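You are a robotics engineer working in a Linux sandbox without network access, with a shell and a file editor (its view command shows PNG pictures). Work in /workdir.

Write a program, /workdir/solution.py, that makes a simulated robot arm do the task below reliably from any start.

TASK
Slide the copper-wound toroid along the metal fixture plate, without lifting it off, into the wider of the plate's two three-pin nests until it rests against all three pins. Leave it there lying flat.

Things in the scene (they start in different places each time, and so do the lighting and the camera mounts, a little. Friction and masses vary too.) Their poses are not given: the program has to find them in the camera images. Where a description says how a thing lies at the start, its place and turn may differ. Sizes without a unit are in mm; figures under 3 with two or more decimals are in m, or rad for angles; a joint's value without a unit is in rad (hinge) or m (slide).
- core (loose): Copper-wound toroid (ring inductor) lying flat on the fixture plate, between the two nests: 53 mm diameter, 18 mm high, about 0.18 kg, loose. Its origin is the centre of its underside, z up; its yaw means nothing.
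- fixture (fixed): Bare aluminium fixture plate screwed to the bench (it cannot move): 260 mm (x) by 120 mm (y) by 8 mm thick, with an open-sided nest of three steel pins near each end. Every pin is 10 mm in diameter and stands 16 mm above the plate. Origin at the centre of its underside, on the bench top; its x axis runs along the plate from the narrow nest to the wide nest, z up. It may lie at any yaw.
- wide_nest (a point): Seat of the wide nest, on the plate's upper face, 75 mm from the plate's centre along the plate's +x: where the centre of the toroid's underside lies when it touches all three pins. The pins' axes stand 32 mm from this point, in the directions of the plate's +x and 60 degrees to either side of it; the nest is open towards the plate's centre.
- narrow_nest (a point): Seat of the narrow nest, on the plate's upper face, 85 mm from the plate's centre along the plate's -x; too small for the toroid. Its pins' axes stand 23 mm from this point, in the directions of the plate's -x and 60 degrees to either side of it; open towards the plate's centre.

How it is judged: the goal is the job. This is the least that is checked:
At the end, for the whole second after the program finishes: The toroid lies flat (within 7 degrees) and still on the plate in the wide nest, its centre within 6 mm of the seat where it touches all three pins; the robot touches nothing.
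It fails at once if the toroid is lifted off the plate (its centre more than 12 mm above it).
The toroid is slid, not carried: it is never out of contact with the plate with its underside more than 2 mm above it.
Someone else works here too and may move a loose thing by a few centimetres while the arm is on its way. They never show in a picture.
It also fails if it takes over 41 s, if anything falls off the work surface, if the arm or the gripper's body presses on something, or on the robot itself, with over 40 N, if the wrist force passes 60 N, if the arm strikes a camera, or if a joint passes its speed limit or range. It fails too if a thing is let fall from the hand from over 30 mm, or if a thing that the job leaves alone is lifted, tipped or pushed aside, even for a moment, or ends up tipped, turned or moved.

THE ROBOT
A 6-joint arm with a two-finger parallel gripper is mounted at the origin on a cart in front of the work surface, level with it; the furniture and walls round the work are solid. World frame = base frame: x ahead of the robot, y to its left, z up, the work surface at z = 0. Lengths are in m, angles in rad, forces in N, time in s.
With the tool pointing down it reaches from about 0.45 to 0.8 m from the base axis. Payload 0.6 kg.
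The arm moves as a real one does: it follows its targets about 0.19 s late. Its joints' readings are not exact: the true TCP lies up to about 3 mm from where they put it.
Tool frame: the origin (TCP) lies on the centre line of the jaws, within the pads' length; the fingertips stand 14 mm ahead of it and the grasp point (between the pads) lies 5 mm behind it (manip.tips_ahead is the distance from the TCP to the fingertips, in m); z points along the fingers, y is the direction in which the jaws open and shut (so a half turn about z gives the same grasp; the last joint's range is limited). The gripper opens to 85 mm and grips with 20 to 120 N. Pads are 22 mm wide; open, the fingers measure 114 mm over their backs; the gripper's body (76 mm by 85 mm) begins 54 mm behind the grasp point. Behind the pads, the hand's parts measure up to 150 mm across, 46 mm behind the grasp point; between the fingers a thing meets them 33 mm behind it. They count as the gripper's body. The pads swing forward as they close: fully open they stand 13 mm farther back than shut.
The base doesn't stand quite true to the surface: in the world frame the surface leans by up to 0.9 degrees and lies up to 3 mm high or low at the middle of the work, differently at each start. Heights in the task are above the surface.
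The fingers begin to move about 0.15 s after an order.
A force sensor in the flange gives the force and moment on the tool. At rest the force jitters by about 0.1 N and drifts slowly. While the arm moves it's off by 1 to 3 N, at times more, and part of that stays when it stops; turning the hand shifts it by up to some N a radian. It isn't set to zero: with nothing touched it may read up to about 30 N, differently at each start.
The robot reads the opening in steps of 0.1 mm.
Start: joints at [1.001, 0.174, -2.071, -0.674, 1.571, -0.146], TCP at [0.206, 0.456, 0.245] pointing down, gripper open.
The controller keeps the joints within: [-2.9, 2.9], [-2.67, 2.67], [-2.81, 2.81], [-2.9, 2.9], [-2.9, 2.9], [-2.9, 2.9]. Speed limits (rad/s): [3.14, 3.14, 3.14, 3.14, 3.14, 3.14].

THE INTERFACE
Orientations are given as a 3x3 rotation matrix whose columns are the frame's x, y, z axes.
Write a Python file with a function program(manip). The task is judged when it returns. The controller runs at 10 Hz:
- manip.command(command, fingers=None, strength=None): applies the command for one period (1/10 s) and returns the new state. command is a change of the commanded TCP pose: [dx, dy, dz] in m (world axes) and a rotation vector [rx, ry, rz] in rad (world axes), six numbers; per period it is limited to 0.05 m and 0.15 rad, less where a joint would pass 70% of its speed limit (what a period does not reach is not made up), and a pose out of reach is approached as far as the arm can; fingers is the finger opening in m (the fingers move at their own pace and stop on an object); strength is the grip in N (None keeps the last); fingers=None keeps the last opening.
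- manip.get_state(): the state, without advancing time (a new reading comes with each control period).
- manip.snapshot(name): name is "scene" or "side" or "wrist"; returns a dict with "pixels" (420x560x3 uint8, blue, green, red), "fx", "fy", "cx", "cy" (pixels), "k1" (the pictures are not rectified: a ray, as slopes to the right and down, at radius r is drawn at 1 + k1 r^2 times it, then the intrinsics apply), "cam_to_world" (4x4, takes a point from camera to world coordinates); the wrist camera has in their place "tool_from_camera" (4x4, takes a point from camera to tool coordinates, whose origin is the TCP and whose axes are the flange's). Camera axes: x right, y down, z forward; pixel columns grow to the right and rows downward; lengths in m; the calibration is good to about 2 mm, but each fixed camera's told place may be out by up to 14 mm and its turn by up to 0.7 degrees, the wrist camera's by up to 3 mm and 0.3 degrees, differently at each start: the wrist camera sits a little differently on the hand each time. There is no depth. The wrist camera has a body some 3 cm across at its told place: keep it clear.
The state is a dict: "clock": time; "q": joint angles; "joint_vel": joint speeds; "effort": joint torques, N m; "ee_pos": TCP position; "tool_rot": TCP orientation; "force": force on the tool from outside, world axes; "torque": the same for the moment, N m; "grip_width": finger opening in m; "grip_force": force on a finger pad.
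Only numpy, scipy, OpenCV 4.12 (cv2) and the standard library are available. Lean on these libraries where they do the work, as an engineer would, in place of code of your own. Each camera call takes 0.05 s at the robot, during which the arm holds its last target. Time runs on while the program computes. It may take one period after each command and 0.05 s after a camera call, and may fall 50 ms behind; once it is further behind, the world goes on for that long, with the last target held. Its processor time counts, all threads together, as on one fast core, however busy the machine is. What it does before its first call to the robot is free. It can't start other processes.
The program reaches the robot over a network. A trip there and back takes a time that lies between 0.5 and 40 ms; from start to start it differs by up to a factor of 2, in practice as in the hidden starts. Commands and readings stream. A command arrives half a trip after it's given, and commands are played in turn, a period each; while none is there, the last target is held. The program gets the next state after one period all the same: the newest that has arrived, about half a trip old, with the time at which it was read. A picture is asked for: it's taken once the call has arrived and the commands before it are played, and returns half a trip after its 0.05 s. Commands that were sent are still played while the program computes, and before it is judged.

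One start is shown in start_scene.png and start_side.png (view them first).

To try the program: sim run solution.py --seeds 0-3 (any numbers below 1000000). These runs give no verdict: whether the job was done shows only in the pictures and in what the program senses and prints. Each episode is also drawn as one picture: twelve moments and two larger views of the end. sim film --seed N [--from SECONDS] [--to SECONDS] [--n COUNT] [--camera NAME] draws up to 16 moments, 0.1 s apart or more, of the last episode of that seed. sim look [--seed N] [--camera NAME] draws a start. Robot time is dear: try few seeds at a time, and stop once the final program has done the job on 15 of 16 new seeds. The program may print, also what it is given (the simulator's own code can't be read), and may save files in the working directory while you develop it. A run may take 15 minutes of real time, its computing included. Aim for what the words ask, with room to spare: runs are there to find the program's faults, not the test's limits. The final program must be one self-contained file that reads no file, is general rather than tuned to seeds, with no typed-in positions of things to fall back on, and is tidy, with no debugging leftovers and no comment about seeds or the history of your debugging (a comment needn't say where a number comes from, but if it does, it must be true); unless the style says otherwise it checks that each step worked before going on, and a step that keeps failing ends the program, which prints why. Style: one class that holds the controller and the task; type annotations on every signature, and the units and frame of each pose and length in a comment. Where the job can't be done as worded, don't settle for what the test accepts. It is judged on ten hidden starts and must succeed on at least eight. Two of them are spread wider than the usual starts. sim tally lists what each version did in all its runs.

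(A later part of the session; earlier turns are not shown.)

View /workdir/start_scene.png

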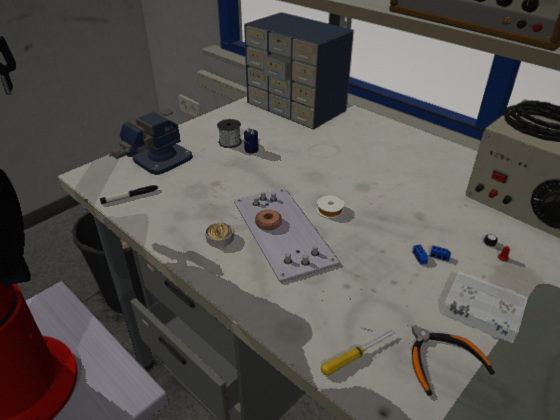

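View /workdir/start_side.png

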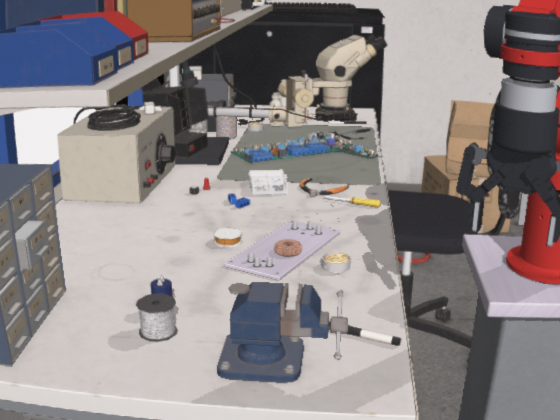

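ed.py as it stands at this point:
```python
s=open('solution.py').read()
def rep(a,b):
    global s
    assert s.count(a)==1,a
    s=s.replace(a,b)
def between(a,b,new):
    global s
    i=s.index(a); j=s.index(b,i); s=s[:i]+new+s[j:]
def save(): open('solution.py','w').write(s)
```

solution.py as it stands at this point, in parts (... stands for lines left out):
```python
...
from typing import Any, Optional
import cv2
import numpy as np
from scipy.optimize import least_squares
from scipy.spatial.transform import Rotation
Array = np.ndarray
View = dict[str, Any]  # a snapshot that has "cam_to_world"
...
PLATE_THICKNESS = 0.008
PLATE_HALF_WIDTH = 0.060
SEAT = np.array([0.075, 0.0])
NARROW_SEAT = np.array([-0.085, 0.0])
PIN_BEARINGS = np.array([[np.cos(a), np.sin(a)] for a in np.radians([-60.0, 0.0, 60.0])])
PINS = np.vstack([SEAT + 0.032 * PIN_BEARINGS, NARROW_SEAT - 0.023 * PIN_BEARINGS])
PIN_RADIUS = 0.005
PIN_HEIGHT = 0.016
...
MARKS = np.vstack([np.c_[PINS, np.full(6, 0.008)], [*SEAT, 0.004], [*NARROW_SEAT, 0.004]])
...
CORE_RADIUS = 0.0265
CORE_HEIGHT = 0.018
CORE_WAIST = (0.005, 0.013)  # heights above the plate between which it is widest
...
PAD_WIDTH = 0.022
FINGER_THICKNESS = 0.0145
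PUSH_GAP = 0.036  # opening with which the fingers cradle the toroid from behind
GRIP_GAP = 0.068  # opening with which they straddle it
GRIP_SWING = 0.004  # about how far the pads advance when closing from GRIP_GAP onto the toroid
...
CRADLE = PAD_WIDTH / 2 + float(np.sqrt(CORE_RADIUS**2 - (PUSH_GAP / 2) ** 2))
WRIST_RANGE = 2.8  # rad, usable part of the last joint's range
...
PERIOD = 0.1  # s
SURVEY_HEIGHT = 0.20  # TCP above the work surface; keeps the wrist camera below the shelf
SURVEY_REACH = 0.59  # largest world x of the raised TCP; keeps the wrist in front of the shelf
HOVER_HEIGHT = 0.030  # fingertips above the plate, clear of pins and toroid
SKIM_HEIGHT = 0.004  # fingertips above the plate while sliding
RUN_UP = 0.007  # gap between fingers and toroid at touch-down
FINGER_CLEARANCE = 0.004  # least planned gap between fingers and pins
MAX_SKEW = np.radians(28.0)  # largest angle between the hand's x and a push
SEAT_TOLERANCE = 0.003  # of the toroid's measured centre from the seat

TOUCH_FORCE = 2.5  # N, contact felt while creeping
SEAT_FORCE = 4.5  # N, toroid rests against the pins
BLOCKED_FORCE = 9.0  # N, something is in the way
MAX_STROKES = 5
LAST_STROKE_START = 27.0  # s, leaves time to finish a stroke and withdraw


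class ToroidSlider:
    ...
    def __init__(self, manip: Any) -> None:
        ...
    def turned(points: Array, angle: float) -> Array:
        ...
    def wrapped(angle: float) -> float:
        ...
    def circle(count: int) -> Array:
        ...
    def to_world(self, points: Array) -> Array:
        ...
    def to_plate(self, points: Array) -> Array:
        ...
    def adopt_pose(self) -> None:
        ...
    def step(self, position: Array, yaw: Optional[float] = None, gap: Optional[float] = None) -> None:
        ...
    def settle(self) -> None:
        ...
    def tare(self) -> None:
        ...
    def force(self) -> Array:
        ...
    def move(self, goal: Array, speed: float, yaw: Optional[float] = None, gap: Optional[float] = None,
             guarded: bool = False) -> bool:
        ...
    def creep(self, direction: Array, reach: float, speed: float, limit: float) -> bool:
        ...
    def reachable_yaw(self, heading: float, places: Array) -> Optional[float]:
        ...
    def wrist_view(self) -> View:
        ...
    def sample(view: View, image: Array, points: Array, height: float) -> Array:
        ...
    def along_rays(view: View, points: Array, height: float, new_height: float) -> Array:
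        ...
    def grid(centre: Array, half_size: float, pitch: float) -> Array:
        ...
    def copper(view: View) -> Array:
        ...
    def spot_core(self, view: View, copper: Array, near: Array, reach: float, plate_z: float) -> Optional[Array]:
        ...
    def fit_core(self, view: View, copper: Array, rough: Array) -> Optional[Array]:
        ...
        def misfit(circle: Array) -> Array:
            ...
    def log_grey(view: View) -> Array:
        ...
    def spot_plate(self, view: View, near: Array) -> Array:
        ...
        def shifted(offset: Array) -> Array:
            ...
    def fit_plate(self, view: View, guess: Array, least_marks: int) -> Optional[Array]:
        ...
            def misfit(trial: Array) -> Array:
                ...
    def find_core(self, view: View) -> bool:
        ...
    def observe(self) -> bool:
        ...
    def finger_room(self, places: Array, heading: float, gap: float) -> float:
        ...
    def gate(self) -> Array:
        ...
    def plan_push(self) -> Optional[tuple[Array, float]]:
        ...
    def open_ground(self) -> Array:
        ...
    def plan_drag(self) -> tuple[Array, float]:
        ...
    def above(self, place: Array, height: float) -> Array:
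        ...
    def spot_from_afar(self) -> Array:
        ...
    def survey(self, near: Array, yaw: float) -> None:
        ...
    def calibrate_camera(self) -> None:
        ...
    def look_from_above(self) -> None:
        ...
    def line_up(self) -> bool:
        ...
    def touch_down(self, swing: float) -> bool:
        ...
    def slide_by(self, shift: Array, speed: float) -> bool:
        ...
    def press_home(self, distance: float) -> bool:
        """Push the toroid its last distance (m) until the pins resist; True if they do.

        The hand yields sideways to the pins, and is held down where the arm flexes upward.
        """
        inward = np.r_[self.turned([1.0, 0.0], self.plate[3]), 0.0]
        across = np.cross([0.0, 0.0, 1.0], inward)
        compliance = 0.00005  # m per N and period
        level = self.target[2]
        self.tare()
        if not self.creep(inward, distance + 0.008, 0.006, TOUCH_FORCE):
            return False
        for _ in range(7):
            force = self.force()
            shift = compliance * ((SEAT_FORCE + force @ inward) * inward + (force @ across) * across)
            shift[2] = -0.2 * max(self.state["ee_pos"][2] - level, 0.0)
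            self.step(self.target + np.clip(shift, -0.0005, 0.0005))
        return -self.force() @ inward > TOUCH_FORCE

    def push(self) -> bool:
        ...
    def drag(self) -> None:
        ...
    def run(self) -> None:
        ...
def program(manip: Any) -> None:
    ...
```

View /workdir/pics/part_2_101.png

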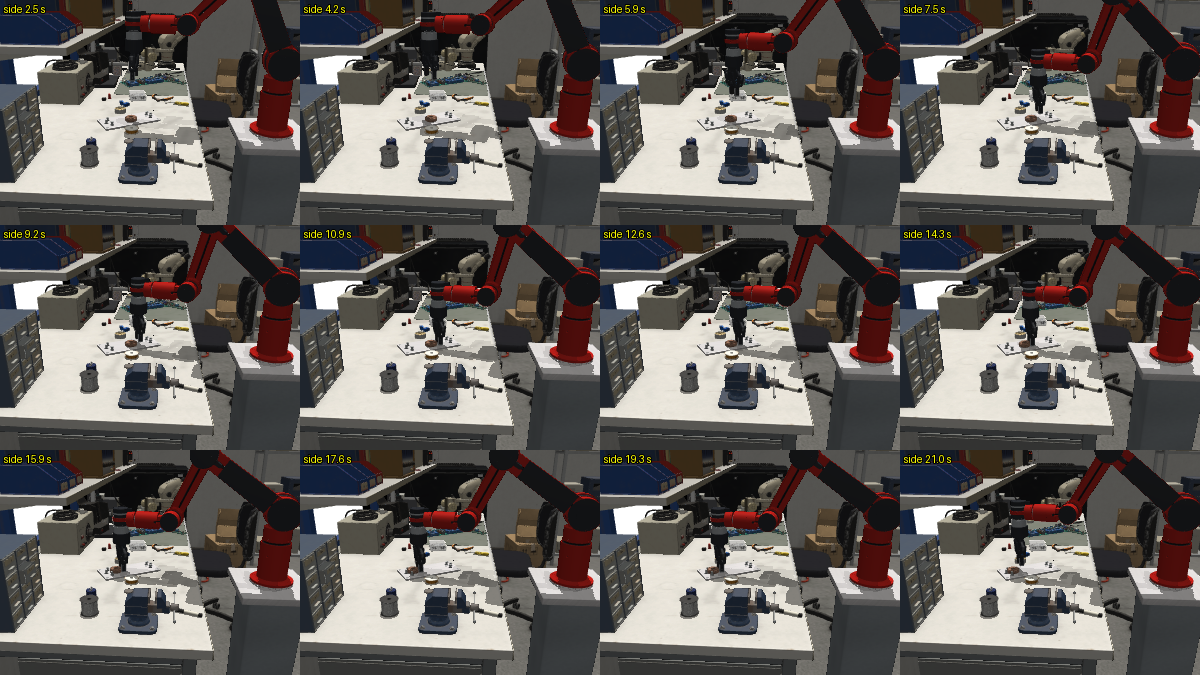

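```bash
cd /workdir; python3 - <<'E'
from ed import *
rep("SEAT_FORCE = 4.5","SEAT_FORCE = 4.0")
rep("distance + 0.008, 0.006,","distance + 0.008, 0.004,")
rep("shift[2] = -0.2 *","shift[2] = -0.4 *")
save()
E
cat > fake.py <<'E'
_cal=ToroidSlider.calibrate_camera
def cal(self):
    _cal(self); self.core=self.core+[0.028,0.018]
ToroidSlider.calibrate_camera=cal
E
cat solution.py hooks.py fake.py > dbg.py; sim run dbg.py --seeds 100,25 | grep -v -e slide_by -e 'no plate'; cat solution.py
```

```text
seed 100: ran (25.22 s, 0.22 s of it while the program computed)
  peaks (forces smoothed over 0.04 s; joint_speed as a share of its limit): {'wrist_N': 7.62, 'joint_speed': 0.41}
  printed:
    0.0 spot_from_afar [564.   0.] 
    3.1 find_core True plate [ 542.8  -20.     8.8 3065.5] core [ -1.7 -17. ] inhand [-46.8  -7.4]
    7.1 find_core True plate [ 545.7  -20.1    6.  3064. ] core [ -2.7 -18.1] inhand [-40.9 -15.9]
    7.1 calibrate_camera None [ 1.5 -0.2]
    9.0 find_core True plate [ 544.5  -20.2    6.2 3063.2] core [ -1.8 -17.5] inhand [ 6.4 -9.2]
    10.0 find_core True plate [ 544.7  -19.8    6.3 3062.5] core [ -1.2 -16.9] inhand [37.7 -0. ]
    10.8 line_up True heading 18 q6 2.79
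    12.8 creep False F [-0.3 -0.3] -0.3 tip 7.4
    14.4 creep True F [1.6 0.4] 2.6 tip -2.1
    15.3 find_core True plate [ 544.7  -19.8    6.3 3062.5] core [ -1.4 -16.9] inhand [37.2  0.1]
    15.3 touch_down True 
    18.0 find_core True plate [ 544.8  -20.5    8.  3064. ] core [55.3 -1. ] inhand [29.6  0.1]
    21.1 creep True F [-2.9 -0.4] -2.0 tip 0.5
    21.8 press_home True F [-4.4 -0.1] -2.1 tip 0.6
    23.9 find_core True plate [ 544.8  -20.5    8.2 3064.7] core [76.4  0.2] inhand [35.   0.3]
    Done: the toroid rests in the wide nest, 1.4 mm from the seat.
    /workdir/d/r10_544.pkl
seed 25: ran (24.21 s, 0.2 s of it while the program computed)
  peaks (forces smoothed over 0.04 s; joint_speed as a share of its limit): {'wrist_N': 12.79, 'joint_speed': 0.36}
  printed:
    0.0 spot_from_afar [ 466. -100.] 
    3.3 find_core True plate [ 490.9 -118.5   10.4 -987.1] core [-39.3   6.1] inhand [-27.2  14.3]
    5.4 find_core True plate [ 493.2 -120.    10.2 -987.3] core [-39.2   5.8] inhand [-67.3  -4.6]
    5.4 calibrate_camera None [ 0.6 -2.6]
    7.5 find_core True plate [ 490.9 -121.2   10.2 -987.3] core [-39.3   5.9] inhand [ 12.8 -22.7]
    8.5 find_core True plate [ 490.7 -121.     9.7 -988.3] core [-39.3   5.9] inhand [37.1 -0.2]
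    9.2 line_up True heading -18 q6 1.04
    11.2 creep False F [-0.1 -0.4] 0.5 tip 7.4
    13.0 creep True F [-3.6 -3.7] 8.5 tip -2.7
    13.9 find_core True plate [ 490.4 -121.1    9.4 -990.8] core [-39.4   6.1] inhand [37.3 -0.2]
    13.9 touch_down True 
    17.2 find_core True plate [ 490.9 -120.8    9.1 -990.1] core [51.3 -0.6] inhand [28.8 -0.6]
    20.3 creep True F [-2.6  0. ] 1.3 tip 1.8
    21.0 press_home True F [-5.5 -0.4] 4.1 tip 1.7
    22.9 find_core True plate [ 490.8 -120.8    8.7 -989.1] core [76.2  0.3] inhand [34.4 -0.6]
    Done: the toroid rests in the wide nest, 1.2 mm from the seat.
    /workdir/d/r11_490.pkl
seed 25 drawn, picture: /workdir/pics/film_17_25.png
seed 100 drawn, picture: /workdir/pics/film_17_100.png
2 run
"""Slide the toroid along the fixture plate into the wide three-pin nest.

The scene camera finds the toroid roughly; the wrist camera then locates plate and toroid.
The half-open fingers touch down behind the toroid and push it like a V-block, first onto the
plate's axis and then, feeling for the pins, into the nest. A toroid that has no room behind it
is first gripped lightly and drawn along the plate into the open.

Units are m, rad, N and s throughout. Frames:
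  world: the robot's base frame, z up.
  plate: origin at the centre of the plate's upper face, x towards the wide nest, z up.
  hand:  origin at the TCP, x along the tool's x (the pushing direction), z up.
A yaw is the angle of a frame's x axis about the vertical.
"""
from typing import Any, Optional

import cv2
import numpy as np
from scipy.optimize import least_squares
from scipy.spatial.transform import Rotation

Array = np.ndarray
View = dict[str, Any]  # a snapshot that has "cam_to_world"

# Fixture: lengths in m, points (x, y) in the plate frame.
PLATE_THICKNESS = 0.008
PLATE_HALF_WIDTH = 0.060
SEAT = np.array([0.075, 0.0])
NARROW_SEAT = np.array([-0.085, 0.0])
PIN_BEARINGS = np.array([[np.cos(a), np.sin(a)] for a in np.radians([-60.0, 0.0, 60.0])])
PINS = np.vstack([SEAT + 0.032 * PIN_BEARINGS, NARROW_SEAT - 0.023 * PIN_BEARINGS])
PIN_RADIUS = 0.005
PIN_HEIGHT = 0.016
# Dark discs on the plate, (x, y, radius): a collar round each pin and a dot at each seat.
MARKS = np.vstack([np.c_[PINS, np.full(6, 0.008)], [*SEAT, 0.004], [*NARROW_SEAT, 0.004]])

# Toroid: lengths in m.
CORE_RADIUS = 0.0265
CORE_HEIGHT = 0.018
CORE_WAIST = (0.005, 0.013)  # heights above the plate between which it is widest

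# Hand: lengths in m.
PAD_WIDTH = 0.022
FINGER_THICKNESS = 0.0145
PUSH_GAP = 0.036  # opening with which the fingers cradle the toroid from behind
GRIP_GAP = 0.068  # opening with which they straddle it
GRIP_SWING = 0.004  # about how far the pads advance when closing from GRIP_GAP onto the toroid
# Distance from the TCP to the centre of a cradled toroid, along the hand's x.
CRADLE = PAD_WIDTH / 2 + float(np.sqrt(CORE_RADIUS**2 - (PUSH_GAP / 2) ** 2))
WRIST_RANGE = 2.8  # rad, usable part of the last joint's range

# Motion: lengths in m.
PERIOD = 0.1  # s
SURVEY_HEIGHT = 0.20  # TCP above the work surface; keeps the wrist camera below the shelf
SURVEY_REACH = 0.59  # largest world x of the raised TCP; keeps the wrist in front of the shelf
HOVER_HEIGHT = 0.030  # fingertips above the plate, clear of pins and toroid
SKIM_HEIGHT = 0.004  # fingertips above the plate while sliding
RUN_UP = 0.007  # gap between fingers and toroid at touch-down
FINGER_CLEARANCE = 0.004  # least planned gap between fingers and pins
MAX_SKEW = np.radians(28.0)  # largest angle between the hand's x and a push
SEAT_TOLERANCE = 0.003  # of the toroid's measured centre from the seat

TOUCH_FORCE = 2.5  # N, contact felt while creeping
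SEAT_FORCE = 4.0  # N, toroid rests against the pins
BLOCKED_FORCE = 9.0  # N, something is in the way
MAX_STROKES = 5
LAST_STROKE_START = 27.0  # s, leaves time to finish a stroke and withdraw


class ToroidSlider:
    """The arm's controller, the vision and the task."""

    def __init__(self, manip: Any) -> None:
        self.manip = manip
        self.state: dict[str, Any] = manip.get_state()
        self.target = np.zeros(3)  # commanded TCP position, world, m
        self.target_rot = np.eye(3)  # commanded tool orientation, world
        self.yaw = 0.0  # commanded hand yaw, world, rad, not wrapped
        self.force_zero = np.zeros(3)  # force reading with nothing touched, world, N
        self.camera_shift = np.zeros(2)  # wrist camera's true place less its told one, hand x, y, m
        self.plate = np.zeros(4)  # plate frame in the world: x, y, z in m, yaw in rad
        self.core = np.zeros(2)  # toroid's centre (x, y), plate frame, m
        self.adopt_pose()

    # ---------------------------------------------------------------- geometry

    @staticmethod
    def turned(points: Array, angle: float) -> Array:
        """Planar points (..., 2) turned about the origin by angle (rad)."""
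        c, s = np.cos(angle), np.sin(angle)
        return np.asarray(points) @ np.array([[c, s], [-s, c]])

    @staticmethod
    def wrapped(angle: float) -> float:
        """The same angle (rad) within a half turn of zero."""
        return (angle + np.pi) % (2 * np.pi) - np.pi

    @staticmethod
    def circle(count: int) -> Array:
        """Evenly spread planar unit vectors, (count, 2)."""
        angles = np.linspace(0.0, 2 * np.pi, count, endpoint=False)
        return np.c_[np.cos(angles), np.sin(angles)]

    def to_world(self, points: Array) -> Array:
        """Plate-frame points (..., 2) as world (x, y), m."""
        return self.plate[:2] + self.turned(points, self.plate[3])

    def to_plate(self, points: Array) -> Array:
        """World points (..., 2) as plate-frame (x, y), m."""
        return self.turned(points - self.plate[:2], -self.plate[3])

    # -------------------------------------------------------------- controller

    def adopt_pose(self) -> None:
        """Take the measured pose as the commanded one; for an arm at rest in free air."""
        self.target = np.array(self.state["ee_pos"])
        self.target_rot = np.array(self.state["tool_rot"])
        by_joints = self.state["q"][0] - self.state["q"][5]
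        by_tool = np.arctan2(self.target_rot[1, 0], self.target_rot[0, 0])
        self.yaw = by_joints + self.wrapped(by_tool - by_joints)

    def step(self, position: Array, yaw: Optional[float] = None, gap: Optional[float] = None) -> None:
        """For one period, command a TCP position (world, m), hand yaw (world, rad), opening (m)."""
        self.yaw = self.yaw if yaw is None else yaw
        c, s = np.cos(self.yaw), np.sin(self.yaw)
        rot = np.array([[c, s, 0.0], [s, -c, 0.0], [0.0, 0.0, -1.0]])
        turn = Rotation.from_matrix(rot @ self.target_rot.T).as_rotvec()
        self.state = self.manip.command(np.r_[position - self.target, turn], fingers=gap, strength=20.0)
        self.target, self.target_rot = np.array(position), rot

    def settle(self) -> None:
        """Hold the target until arm and fingers have come to rest."""
        for count in range(12):
            before = self.state
            self.step(self.target)
            moved = np.linalg.norm(self.state["ee_pos"] - before["ee_pos"])
            turned = np.abs(self.state["q"] - before["q"]).max()
            fingers = abs(self.state["grip_width"] - before["grip_width"])
            if count >= 2 and moved < 0.0002 and turned < 0.001 and fingers < 0.0003:
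                return

    def tare(self) -> None:
        """Zero the force reading; for an arm at rest."""
        readings = []
        for _ in range(2):
            self.step(self.target)
            readings.append(self.state["force"])
        self.force_zero = np.mean(readings, axis=0)

    def force(self) -> Array:
        """Force on the hand since the last tare, world, N."""
        return self.state["force"] - self.force_zero

    def move(self, goal: Array, speed: float, yaw: Optional[float] = None, gap: Optional[float] = None,
             guarded: bool = False) -> bool:
        """Move the TCP smoothly to goal (world, m) at a mean speed (m/s), and settle.

        yaw (world, rad) and gap (m) are the hand's new yaw and opening. A guarded move gives way
        and returns False if it is blocked.
        """
        start, start_yaw = self.target, self.yaw
        turn = 0.0 if yaw is None else yaw - start_yaw
        duration = max(np.linalg.norm(goal - start) / speed, abs(turn) / 0.9, 0.4)
        for phase in np.linspace(0.0, 1.0, int(np.ceil(duration / PERIOD)) + 1)[1:]:
            share = phase**2 * (3 - 2 * phase)
            self.step(start + share * (goal - start), start_yaw + share * turn, gap)
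            if guarded and np.linalg.norm(self.force()) > BLOCKED_FORCE:
                back = (start - goal) / np.linalg.norm(start - goal)
                self.step(self.state["ee_pos"] + 0.003 * back)
                self.settle()
                return False
        self.settle()
        return True

    def creep(self, direction: Array, reach: float, speed: float, limit: float) -> bool:
        """Advance along a unit direction (world) by up to reach (m) at speed (m/s).

        Returns True as soon as a force of limit (N) opposes the motion.
        """
        for _ in range(int(np.ceil(reach / (speed * PERIOD)))):
            self.step(self.target + direction * speed * PERIOD)
            if -self.force() @ direction > limit:
                return True
        return False

    def reachable_yaw(self, heading: float, places: Array) -> Optional[float]:
        """World hand yaw (rad) for a plate-frame heading (rad), or None if the last joint lacks
        the range at any of the TCP's places (n, 2; plate frame, m)."""
        here, there = self.state["ee_pos"], self.to_world(places)
        base = self.state["q"][0] + np.arctan2(there[:, 1], there[:, 0]) - np.arctan2(here[1], here[0])
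        yaw = base[0] + self.wrapped(self.plate[3] + heading - base[0])
        return float(yaw) if np.abs(yaw - base).max() < WRIST_RANGE else None

    # ------------------------------------------------------------------ vision

    def wrist_view(self) -> View:
        """A wrist picture with the camera's world pose; for an arm at rest."""
        view = dict(self.manip.snapshot("wrist"))
        self.state = self.manip.get_state()
        tool = np.eye(4)
        tool[:3, :3], tool[:3, 3] = self.state["tool_rot"], self.state["ee_pos"]
        tool[:2, 3] += self.turned(self.camera_shift, self.yaw)
        view["cam_to_world"] = tool @ view["tool_from_camera"]
        return view

    @staticmethod
    def sample(view: View, image: Array, points: Array, height: float) -> Array:
        """Values of a float image at world points (rows, columns, 2) on the plane z = height (m).

        Points outside the picture give NaN.
        """
        pose = view["cam_to_world"]
        world = np.dstack([points, np.full(points.shape[:2], height)])
        local = (world - pose[:3, 3]) @ pose[:3, :3]
        slopes = local[..., :2] / local[..., 2:]
        slopes *= 1 + view["k1"] * np.minimum((slopes**2).sum(axis=-1, keepdims=True), 1.0)
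        pixels = slopes * [view["fx"], view["fy"]] + [view["cx"], view["cy"]]
        return cv2.remap(image, pixels.astype(np.float32), None, cv2.INTER_LINEAR, borderValue=np.nan)

    @staticmethod
    def along_rays(view: View, points: Array, height: float, new_height: float) -> Array:
        """Where the camera's rays through world points (..., 2) at height meet new_height; m."""
        eye = view["cam_to_world"][:3, 3]
        return eye[:2] + (points - eye[:2]) * (eye[2] - new_height) / (eye[2] - height)

    @staticmethod
    def grid(centre: Array, half_size: float, pitch: float) -> Array:
        """Square grid of points (n, n, 2) round centre, columns along x and rows along y; m."""
        count = round(half_size / pitch)
        offsets = np.arange(-count, count + 1) * pitch
        return centre + np.dstack(np.meshgrid(offsets, offsets))

    @staticmethod
    def copper(view: View) -> Array:
        """Image that is 1 where the white-balanced picture has the colour of copper, else 0."""
        pixels = cv2.GaussianBlur(view["pixels"], (3, 3), 0).astype(np.float32)
        sparse = pixels[::4, ::4].reshape(-1, 3)
        brightness = sparse.sum(axis=1)
        grey = np.median(sparse[brightness >= np.median(brightness)], axis=0)
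        hue, saturation, value = cv2.split(cv2.cvtColor(pixels / grey, cv2.COLOR_BGR2HSV))
        return ((hue > 4) & (hue < 30) & (saturation > 0.22) & (value > 0.15)).astype(np.float32)

    def spot_core(self, view: View, copper: Array, near: Array, reach: float, plate_z: float) -> Optional[Array]:
        """Rough centre (world x, y; m) of the toroid within reach (m) of near (world, m), if seen.

        plate_z is the world height (m) of the plate's upper face.
        """
        pitch = 0.002  # m
        points = self.grid(near, reach, pitch)
        plan = np.nan_to_num(self.sample(view, copper, points, plate_z + CORE_HEIGHT / 2))
        radius = np.linalg.norm(self.grid(np.zeros(2), 1.6 * CORE_RADIUS, pitch), axis=-1) / CORE_RADIUS
< truncated lines 294-341 >
...adius] = cv2.GaussianBlur(np.nan_to_num(np.clip(steps, -0.4, 0.4)).mean(axis=0), (0, 0), 1.0)

        first, span = plan.shape[0] // 2 - reach, 2 * reach + 1
        best_score, best = -np.inf, np.zeros(4)
        for yaw in np.radians(np.arange(-180.0, 180.0, 1.0)):
            corners = first + np.rint(self.turned(MARKS[:, :2], yaw) / pitch).astype(int)
            score = sum(darkness[radius][row:row + span, column:column + span]
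                        for (column, row), radius in zip(corners, MARKS[:, 2]))
            row, column = np.unravel_index(score.argmax(), score.shape)
            if score[row, column] > best_score:
                best_score = score[row, column]
                best = np.r_[points[first + row, first + column], PLATE_THICKNESS, yaw]
        return best

    def fit_plate(self, view: View, guess: Array, least_marks: int) -> Optional[Array]:
        """Refine a plate pose (world x, y, z in m, yaw in rad) on the rims of the plate's marks.

        Returns None unless least_marks of them are found.
        """
        image, spokes = self.log_grey(view), self.circle(32)
        mark = np.repeat(np.arange(len(MARKS)), len(spokes))
        outward, radius = np.tile(spokes, (len(MARKS), 1)), MARKS[mark, 2]
        pose = guess
        for reach in (0.0035, 0.002, 0.0012):  # m searched to either side of each rim
            offsets = np.linspace(-reach, reach, 21)
            centres = pose[:2] + self.turned(MARKS[mark, :2], pose[3])
            rims = centres + outward * radius[:, None]
            probes = rims[:, None] + outward[:, None] * offsets[:, None]
            half_step = 0.0006 * outward[:, None]
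            contrast = np.nan_to_num(self.sample(view, image, probes + half_step, pose[2])
                                     - self.sample(view, image, probes - half_step, pose[2]))
            peak = contrast.argmax(axis=1)
            seen = (contrast.max(axis=1) > 0.12) & (peak > 0) & (peak < len(offsets) - 1)
            for height in np.linspace(0.0, PIN_HEIGHT, 5):
                ray = self.along_rays(view, rims, pose[2], pose[2] + height)
                behind_pin = np.linalg.norm(ray - centres, axis=1) < PIN_RADIUS + 0.0015
                seen &= ~(behind_pin & (mark < len(PINS)))
            edges, edge_z = probes[seen, peak[seen]], pose[2]

            def misfit(trial: Array) -> Array:
                """Distances (m) of the edges from the rims at a trial pose, and a weak pull to guess."""
                on_plate = self.turned(self.along_rays(view, edges, edge_z, trial[2]) - trial[:2], -trial[3])
                gaps = np.linalg.norm(on_plate - MARKS[mark[seen], :2], axis=1) - radius[seen]
                return np.r_[gaps, (trial - guess) * [0.02, 0.02, 0.1, 0.1]]

            fit = least_squares(misfit, pose, loss="soft_l1", f_scale=0.0003, x_scale=[1, 1, 3, 10], gtol=1e-12)
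            pose = fit.x
        hits = np.bincount(mark[seen][np.abs(fit.fun[:-4]) < 0.0007], minlength=len(MARKS))
        return pose if (hits >= 10).sum() >= least_marks else None

    def find_core(self, view: View) -> bool:
        """Update the toroid's place on the plate from a wrist view; False if it is not found."""
        copper = self.copper(view)
        rough = self.spot_core(view, copper, self.plate[:2], 0.15, self.plate[2])
        centre = None if rough is None else self.fit_core(view, copper, rough)
        if centre is not None:
            self.core = self.to_plate(centre)
        return centre is not None

    def observe(self) -> bool:
        """Take a wrist picture and update the toroid, and the plate if a nest is in sight.

        Returns False if the toroid is not found.
        """
        view = self.wrist_view()
        plate = self.fit_plate(view, self.plate, least_marks=3)
        if plate is not None:
            self.plate = plate
        return self.find_core(view)

    # ---------------------------------------------------------------- planning

    def finger_room(self, places: Array, heading: float, gap: float) -> float:
        """Least distance (m) of the fingers from the pins and from what may stand beside the plate.

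        places (n, 2; m) and heading (rad) are the hand's, in the plate frame; gap is its opening (m).
        """
        half = np.array([PAD_WIDTH, FINGER_THICKNESS]) / 2
        finger = np.array([0.0, gap / 2 + half[1]])
        pins = np.abs(self.turned(PINS - places[:, None], -heading))
        to_pins = np.linalg.norm(np.maximum(np.abs(pins - finger) - half, 0.0), axis=-1).min() - PIN_RADIUS
        sideways = np.abs(places[:, 1]).max() + (finger + half) @ np.abs([np.sin(heading), np.cos(heading)])
        return min(to_pins, PLATE_HALF_WIDTH + 0.012 - sideways)

    def gate(self) -> Array:
        """Point on the plate's axis (plate frame, m) from which the toroid enters the nest."""
        return SEAT - [np.clip(0.25 * (SEAT[0] - self.core[0]), 0.006, 0.022), 0.0]

    def plan_push(self) -> Optional[tuple[Array, float]]:
        """Touch-down place (plate frame, m) and hand yaw (world, rad) for a push, if there is room."""
        gate = self.gate()
        leg = gate - self.core
        course = np.arctan2(leg[1], leg[0]) if np.linalg.norm(leg) > 0.008 else 0.0
        best_cost, best = np.inf, None
        for heading in np.radians(np.arange(-26.0, 27.0, 2.0)):
            skew = max(abs(heading), abs(heading - course))
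            ahead = self.turned([1.0, 0.0], heading)
            path = np.vstack([self.core - RUN_UP * ahead, np.linspace(self.core, gate, 12), SEAT]) - CRADLE * ahead
            yaw = self.reachable_yaw(heading, path)
            if skew > MAX_SKEW or yaw is None or self.finger_room(path, heading, PUSH_GAP) < FINGER_CLEARANCE:
                continue
            cost = skew + 0.05 * abs(yaw - self.yaw)
            if cost < best_cost:
                best_cost, best = cost, (path[0], yaw)
        return best

    def open_ground(self) -> Array:
        """Point on the plate's axis (plate frame, m) near the toroid, with room for a push."""
        return np.array([np.clip(self.core[0], NARROW_SEAT[0] + 0.065, SEAT[0] - 0.035), 0.0])

    def plan_drag(self) -> tuple[Array, float]:
        """Touch-down place (plate frame, m) and hand yaw (world, rad) for gripping the toroid."""
        path = np.linspace(self.core, self.open_ground(), 8)
        options = []
        for heading in np.radians(np.arange(-90.0, 91.0, 5.0)):
            yaw, room = self.reachable_yaw(heading, path), self.finger_room(path, heading, GRIP_GAP)
            if yaw is not None and room > FINGER_CLEARANCE / 2:
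                merit = min(room, 2 * FINGER_CLEARANCE) - 0.002 * abs(heading) - 0.0005 * abs(yaw - self.yaw)
                options.append((merit, yaw))
        if not options:
            raise RuntimeError("there is no room for the fingers round the toroid")
        return self.core, max(options)[1]

    # -------------------------------------------------------------------- task

    def above(self, place: Array, height: float) -> Array:
        """TCP position (world, m) with the fingertips height (m) above place (plate frame, m)."""
        return np.r_[self.to_world(place), self.plate[2] + height + self.manip.tips_ahead]

    def spot_from_afar(self) -> Array:
        """Rough centre (world x, y; m) of the toroid from a fixed camera."""
        middle_of_reach = np.array([0.6, 0.0])  # world, m
        for camera in ("scene", "side", "scene"):
            view = self.manip.snapshot(camera)
            core = self.spot_core(view, self.copper(view), middle_of_reach, 0.35, PLATE_THICKNESS)
            if core is not None:
                return core
        raise RuntimeError("the fixed cameras do not show the toroid")

    def survey(self, near: Array, yaw: float) -> None:
        """Find plate and toroid from high above near (world x, y; m) at a hand yaw (world, rad)."""
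        for shift in ([0.03, 0.0], [0.07, 0.02], [0.0, -0.03]):  # hand frame, m
            x, y = near + self.turned(shift, yaw)
            self.move(np.array([min(x, SURVEY_REACH), y, SURVEY_HEIGHT]), 0.25, yaw, gap=0.085)
            self.adopt_pose()
            view = self.wrist_view()
            plate = self.fit_plate(view, self.spot_plate(view, near), least_marks=6)
            if plate is not None:
                self.plate = plate
                if self.find_core(view):
                    return
        raise RuntimeError("the wrist camera does not find the plate and the toroid")

    def calibrate_camera(self) -> None:
        """Survey again with the hand turned: the plate's apparent shift shows the camera's offset."""
        first_centre, first_yaw = self.plate[:2], self.yaw
        turn = (self.plan_push() or self.plan_drag())[1] - first_yaw
        self.survey(first_centre, first_yaw + np.copysign(max(abs(turn), 0.9), turn))
        swing = (self.turned(np.eye(2), self.yaw) - self.turned(np.eye(2), first_yaw)).T
        self.camera_shift = np.linalg.solve(swing, first_centre - self.plate[:2])
        if np.linalg.norm(self.camera_shift) > 0.012:
            raise RuntimeError("two views of the plate disagree")
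        self.plate[:2] += self.turned(self.camera_shift, self.yaw)

    def look_from_above(self) -> None:
        """Update plate and toroid with the hand clear of both, rising if the toroid is not in sight."""
        if not self.observe():
            self.survey(self.plate[:2], self.yaw)

    def line_up(self) -> bool:
        """Hover over the touch-down place, following the toroid if it moves; True for a push."""
        for _ in range(4):
            planned_for = self.core
            push = self.plan_push()
            place, yaw = push or self.plan_drag()
            gap = PUSH_GAP if push else GRIP_GAP
            self.move(self.above(place, HOVER_HEIGHT), 0.15, yaw, gap)
            self.look_from_above()
            drift = self.core - planned_for
            if np.linalg.norm(drift) < 0.002:
                self.move(self.above(place + drift, HOVER_HEIGHT), 0.15, gap=gap)
                return push is not None
        raise RuntimeError("the toroid does not stay in one place")

    def touch_down(self, swing: float) -> bool:
        """Feel for the plate and stop just above it, leaving room for the pads to swing (m) forward.

        Returns False if the fingers meet something else or nothing, or if the toroid has been moved.
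        """
        expected = self.core
        down = np.array([0.0, 0.0, -1.0])
        self.tare()
        too_soon = self.creep(down, HOVER_HEIGHT + swing - 0.005, 0.014, 1.5 * TOUCH_FORCE)
        touched = too_soon or self.creep(down, 0.016, 0.005, TOUCH_FORCE)
        self.step(np.r_[self.target[:2], self.state["ee_pos"][2] + SKIM_HEIGHT + swing])
        self.settle()
        if too_soon or not touched:
            return False
        self.tare()
        return self.observe() and np.linalg.norm(self.core - expected) < 0.004

    def slide_by(self, shift: Array, speed: float) -> bool:
        """Move the hand level by shift (plate frame, m) at speed (m/s); False if it is blocked."""
        return self.move(self.target + np.r_[self.turned(shift, self.plate[3]), 0.0], speed, guarded=True)

    def press_home(self, distance: float) -> bool:
        """Push the toroid its last distance (m) until the pins resist; True if they do.

        The hand yields sideways to the pins, and is held down where the arm flexes upward.
        """
        inward = np.r_[self.turned([1.0, 0.0], self.plate[3]), 0.0]
        across = np.cross([0.0, 0.0, 1.0], inward)
        compliance = 0.00005  # m per N and period
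        level = self.target[2]
        self.tare()
        if not self.creep(inward, distance + 0.008, 0.004, TOUCH_FORCE):
            return False
        for _ in range(7):
            force = self.force()
            shift = compliance * ((SEAT_FORCE + force @ inward) * inward + (force @ across) * across)
            shift[2] = -0.4 * max(self.state["ee_pos"][2] - level, 0.0)
            self.step(self.target + np.clip(shift, -0.0005, 0.0005))
        return -self.force() @ inward > TOUCH_FORCE

    def push(self) -> bool:
        """Push the toroid through the gate into the nest; True if it was felt to meet the pins."""
        if not self.touch_down(swing=0.0):
            return False
        ahead = self.turned([1.0, 0.0], self.yaw - self.plate[3])  # hand's x in the plate frame
        level, gate = self.target[2], self.gate()
        seated = False
        if self.core[0] < gate[0]:
            leg = gate - self.core
            on_course = self.slide_by(RUN_UP * ahead, 0.02) and self.slide_by(leg, 0.045)
            if on_course and self.observe() and np.linalg.norm(self.core - gate) < 0.008:
                mouth = np.array([max(self.core[0], SEAT[0] - 0.004), 0.0])
                if self.slide_by(mouth - self.core, 0.02):
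                    seated = self.press_home(SEAT[0] - mouth[0])
        else:
            seated = self.press_home(RUN_UP + SEAT[0] - self.core[0])
        self.move(np.r_[self.state["ee_pos"][:2] - self.turned([0.006, 0.0], self.yaw), level], 0.02)
        return seated

    def drag(self) -> None:
        """Grip the toroid lightly, draw it along the plate to open ground and let go."""
        if not self.touch_down(GRIP_SWING):
            return
        self.move(self.target, 0.02, gap=2 * CORE_RADIUS - 0.008)
        if abs(self.state["grip_width"] - 2 * CORE_RADIUS) < 0.004:
            self.step(self.target - [0.0, 0.0, 0.0005])
            self.settle()
            self.tare()
            self.slide_by(self.open_ground() - self.core, 0.035)
        self.move(self.target, 0.02, gap=GRIP_GAP)

    def run(self) -> None:
        """Do the job; raises RuntimeError, with the hand clear of the work, if it cannot."""
        core = self.spot_from_afar()
        self.survey(core, np.arctan2(core[1], core[0]))
        self.calibrate_camera()
        for _ in range(MAX_STROKES):
            pressed = False
            if self.line_up():
                pressed = self.push()
            else:
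                self.drag()
            self.move(np.r_[self.target[:2], self.above(self.core, HOVER_HEIGHT)[2]], 0.06)
            self.look_from_above()
            miss = np.linalg.norm(self.core - SEAT)
            if pressed and miss < SEAT_TOLERANCE:
                print(f"Done: the toroid rests in the wide nest, {1000 * miss:.1f} mm from the seat.")
                return
            if self.state["clock"] > LAST_STROKE_START:
                break
        raise RuntimeError(f"no tries or time left, with the toroid {1000 * miss:.1f} mm from the seat")


def program(manip: Any) -> None:
    """Slide the toroid into the wide nest, or print why that failed."""
    try:
        ToroidSlider(manip).run()
    except RuntimeError as reason:
        print(f"Stopped: {reason}.")
```

```bash
cd /workdir; sim run solution.py --seeds 200-203; sim run solution.py --seeds 204-207
```

```text
seed 200: ran (23.92 s, 0.18 s of it while the program computed)
  peaks (forces smoothed over 0.04 s; joint_speed as a share of its limit): {'wrist_N': 10.77, 'joint_speed': 0.4}
  printed:
    Done: the toroid rests in the wide nest, 0.9 mm from the seat.
seed 201: ran (21.32 s, 0.17 s of it while the program computed)
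  peaks (forces smoothed over 0.04 s; joint_speed as a share of its limit): {'wrist_N': 13.05, 'joint_speed': 0.39}
  printed:
    Done: the toroid rests in the wide nest, 1.5 mm from the seat.
seed 202: ran (21.72 s, 0.16 s of it while the program computed)
  peaks (forces smoothed over 0.04 s; joint_speed as a share of its limit): {'wrist_N': 6.8, 'joint_speed': 0.37}
  printed:
    Done: the toroid rests in the wide nest, 1.3 mm from the seat.
seed 203: ran (22.22 s, 0.18 s of it while the program computed)
  peaks (forces smoothed over 0.04 s; joint_speed as a share of its limit): {'wrist_N': 10.49, 'joint_speed': 0.35}
  printed:
    Done: the toroid rests in the wide nest, 0.9 mm from the seat.
seed 200 drawn, picture: /workdir/pics/film_21_200.png
seed 201 drawn, picture: /workdir/pics/film_21_201.png
seed 202 drawn, picture: /workdir/pics/film_21_202.png
seed 203 drawn, picture: /workdir/pics/film_21_203.png
4 run
seed 204: ran (22.93 s, 0.2 s of it while the program computed)
  peaks (forces smoothed over 0.04 s; joint_speed as a share of its limit): {'wrist_N': 5.97, 'joint_speed': 0.4}
  printed:
    Done: the toroid rests in the wide nest, 1.5 mm from the seat.
seed 205: ran (23.47 s, 0.2 s of it while the program computed)
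  peaks (forces smoothed over 0.04 s; joint_speed as a share of its limit): {'wrist_N': 14.89, 'joint_speed': 0.4}
  printed:
    Done: the toroid rests in the wide nest, 0.9 mm from the seat.
seed 206: ran (22.54 s, 0.21 s of it while the program computed)
  peaks (forces smoothed over 0.04 s; joint_speed as a share of its limit): {'wrist_N': 7.87, 'joint_speed': 0.36}
  printed:
    Done: the toroid rests in the wide nest, 0.7 mm from the seat.
seed 207: ran (23.02 s, 0.17 s of it while the program computed)
  peaks (forces smoothed over 0.04 s; joint_speed as a share of its limit): {'wrist_N': 7.15, 'joint_speed': 0.35}
  printed:
    Done: the toroid rests in the wide nest, 1.3 mm from the seat.
seed 204 drawn, picture: /workdir/pics/film_25_204.png
seed 205 drawn, picture: /workdir/pics/film_25_205.png
seed 206 drawn, picture: /workdir/pics/film_25_206.png
seed 207 drawn, picture: /workdir/pics/film_25_207.png
4 run
```

```bash
cd /workdir; sim run solution.py --seeds 208-211 | grep -v drawn; sim run solution.py --seeds 212-215 | grep -v drawn; python3 -c "
import cv2,glob,numpy as np
I=[cv2.resize(cv2.imread(glob.glob(f'pics/film_*_{s}.png')[0])[675:,:600],(440,330),interpolation=cv2.INTER_AREA) for s in range(200,216)]
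cv2.imwrite('m.png',np.vstack([np.hstack(I[k:k+4]) for k in range(0,16,4)]))"; sim tally
```

View /workdir/m.png

```text
seed 208: ran (21.7 s, 0.17 s of it while the program computed)
  peaks (forces smoothed over 0.04 s; joint_speed as a share of its limit): {'wrist_N': 12.49, 'joint_speed': 0.38}
  printed:
    Done: the toroid rests in the wide nest, 1.2 mm from the seat.
seed 209: ran (24.51 s, 0.17 s of it while the program computed)
  peaks (forces smoothed over 0.04 s; joint_speed as a share of its limit): {'wrist_N': 9.54, 'joint_speed': 0.41}
  printed:
    Done: the toroid rests in the wide nest, 1.5 mm from the seat.
seed 210: ran (21.13 s, 0.2 s of it while the program computed)
  peaks (forces smoothed over 0.04 s; joint_speed as a share of its limit): {'wrist_N': 11.55, 'joint_speed': 0.43}
  printed:
    Done: the toroid rests in the wide nest, 1.0 mm from the seat.
seed 211: ran (22.35 s, 0.21 s of it while the program computed)
  peaks (forces smoothed over 0.04 s; joint_speed as a share of its limit): {'wrist_N': 6.93, 'joint_speed': 0.35}
  printed:
    Done: the toroid rests in the wide nest, 1.4 mm from the seat.
4 run
seed 212: ran (23.61 s, 0.18 s of it while the program computed)
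  peaks (forces smoothed over 0.04 s; joint_speed as a share of its limit): {'wrist_N': 7.43, 'joint_speed': 0.38}
  printed:
    Done: the toroid rests in the wide nest, 1.0 mm from the seat.
seed 213: ran (21.93 s, 0.19 s of it while the program computed)
  peaks (forces smoothed over 0.04 s; joint_speed as a share of its limit): {'wrist_N': 9.52, 'joint_speed': 0.38}
  printed:
    Done: the toroid rests in the wide nest, 1.0 mm from the seat.
seed 214: ran (23.95 s, 0.23 s of it while the program computed)
  peaks (forces smoothed over 0.04 s; joint_speed as a share of its limit): {'wrist_N': 8.81, 'joint_speed': 0.41}
  printed:
    Done: the toroid rests in the wide nest, 1.5 mm from the seat.
seed 215: ran (22.32 s, 0.17 s of it while the program computed)
  peaks (forces smoothed over 0.04 s; joint_speed as a share of its limit): {'wrist_N': 11.97, 'joint_speed': 0.42}
  printed:
    Done: the toroid rests in the wide nest, 0.8 mm from the seat.
4 run
version 1, probe.py: 1 runs, on seeds 1; peak wrist force 0 N, highest fall 0 mm, largest shift of a thing to be left alone 0 mm
version 2, probe.py: 3 runs, on seeds 1,20,24; peak wrist force 1 N, highest fall 0 mm, largest shift of a thing to be left alone 0 mm
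version 3, dbg.py: 2 runs, on seeds 1,24; peak wrist force 26 N, highest fall 0 mm, largest shift of a thing to be left alone 0 mm
version 4, dbg.py: 4 runs, on seeds 9,16,25,28; peak wrist force 11 N, highest fall 0 mm, largest shift of a thing to be left alone 0 mm
version 5, dbg.py: 1 runs, on seeds 16; peak wrist force 8 N, highest fall 0 mm, largest shift of a thing to be left alone 0 mm
version 6, dbg.py: 4 runs, on seeds 100-103; peak wrist force 12 N, highest fall 0 mm, largest shift of a thing to be left alone 0 mm
version 7, dbg.py: 2 runs, on seeds 25,100; peak wrist force 13 N, highest fall 0 mm, largest shift of a thing to be left alone 0 mm
version 8, solution.py as it stands: 16 runs, on seeds 200-215; peak wrist force 15 N, highest fall 0 mm, largest shift of a thing to be left alone 0 mm
```

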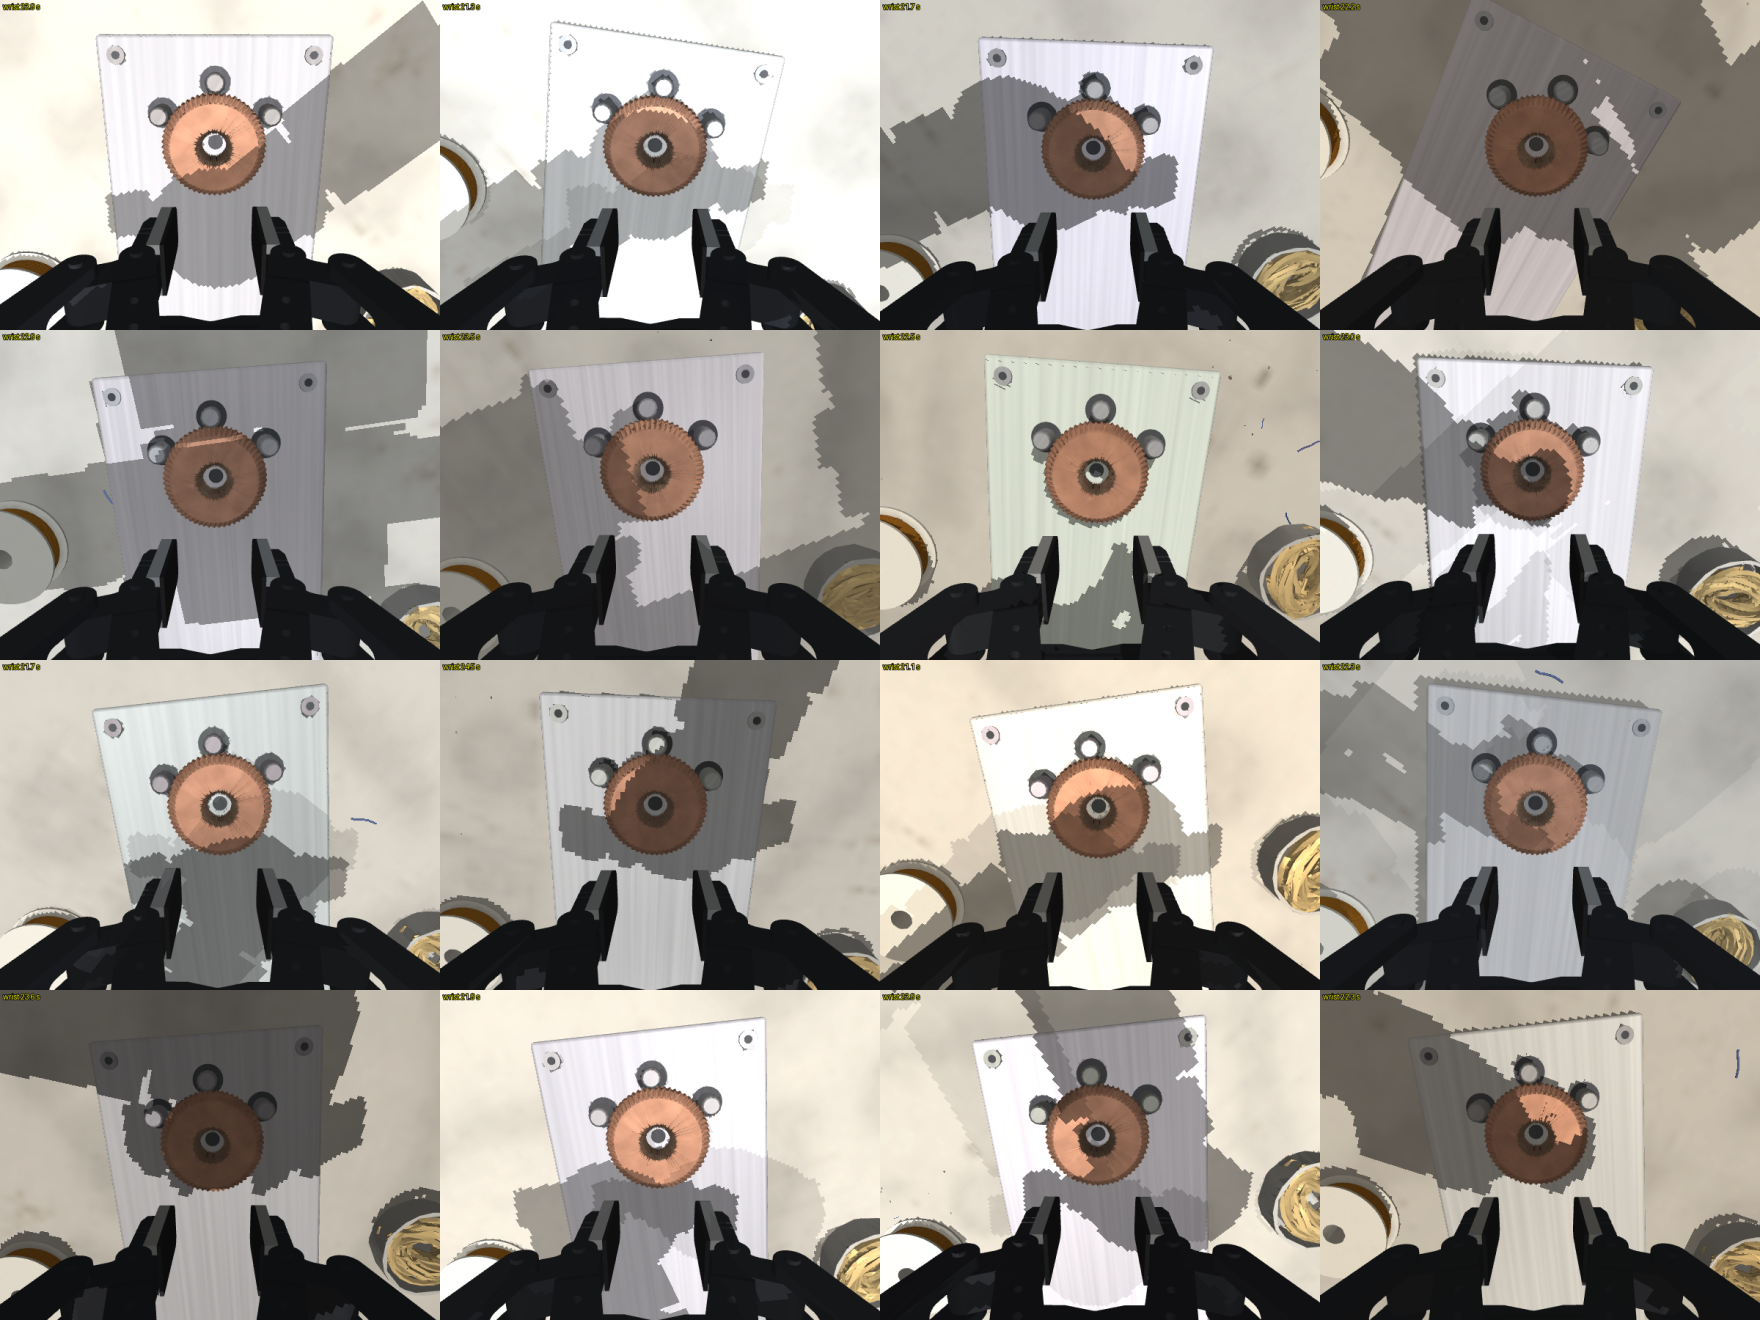

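```bash
cd /workdir; rm -rf t?.py ed.py hooks.py park.py fake.py dbg.py probe.py m.png d looks __pycache__; ls; sim tally | tail -1
```

```text
pics
solution.py
start_scene.png
start_side.png
version 8, solution.py as it stands: 16 runs, on seeds 200-215; peak wrist force 15 N, highest fall 0 mm, largest shift of a thing to be left alone 0 mm
```

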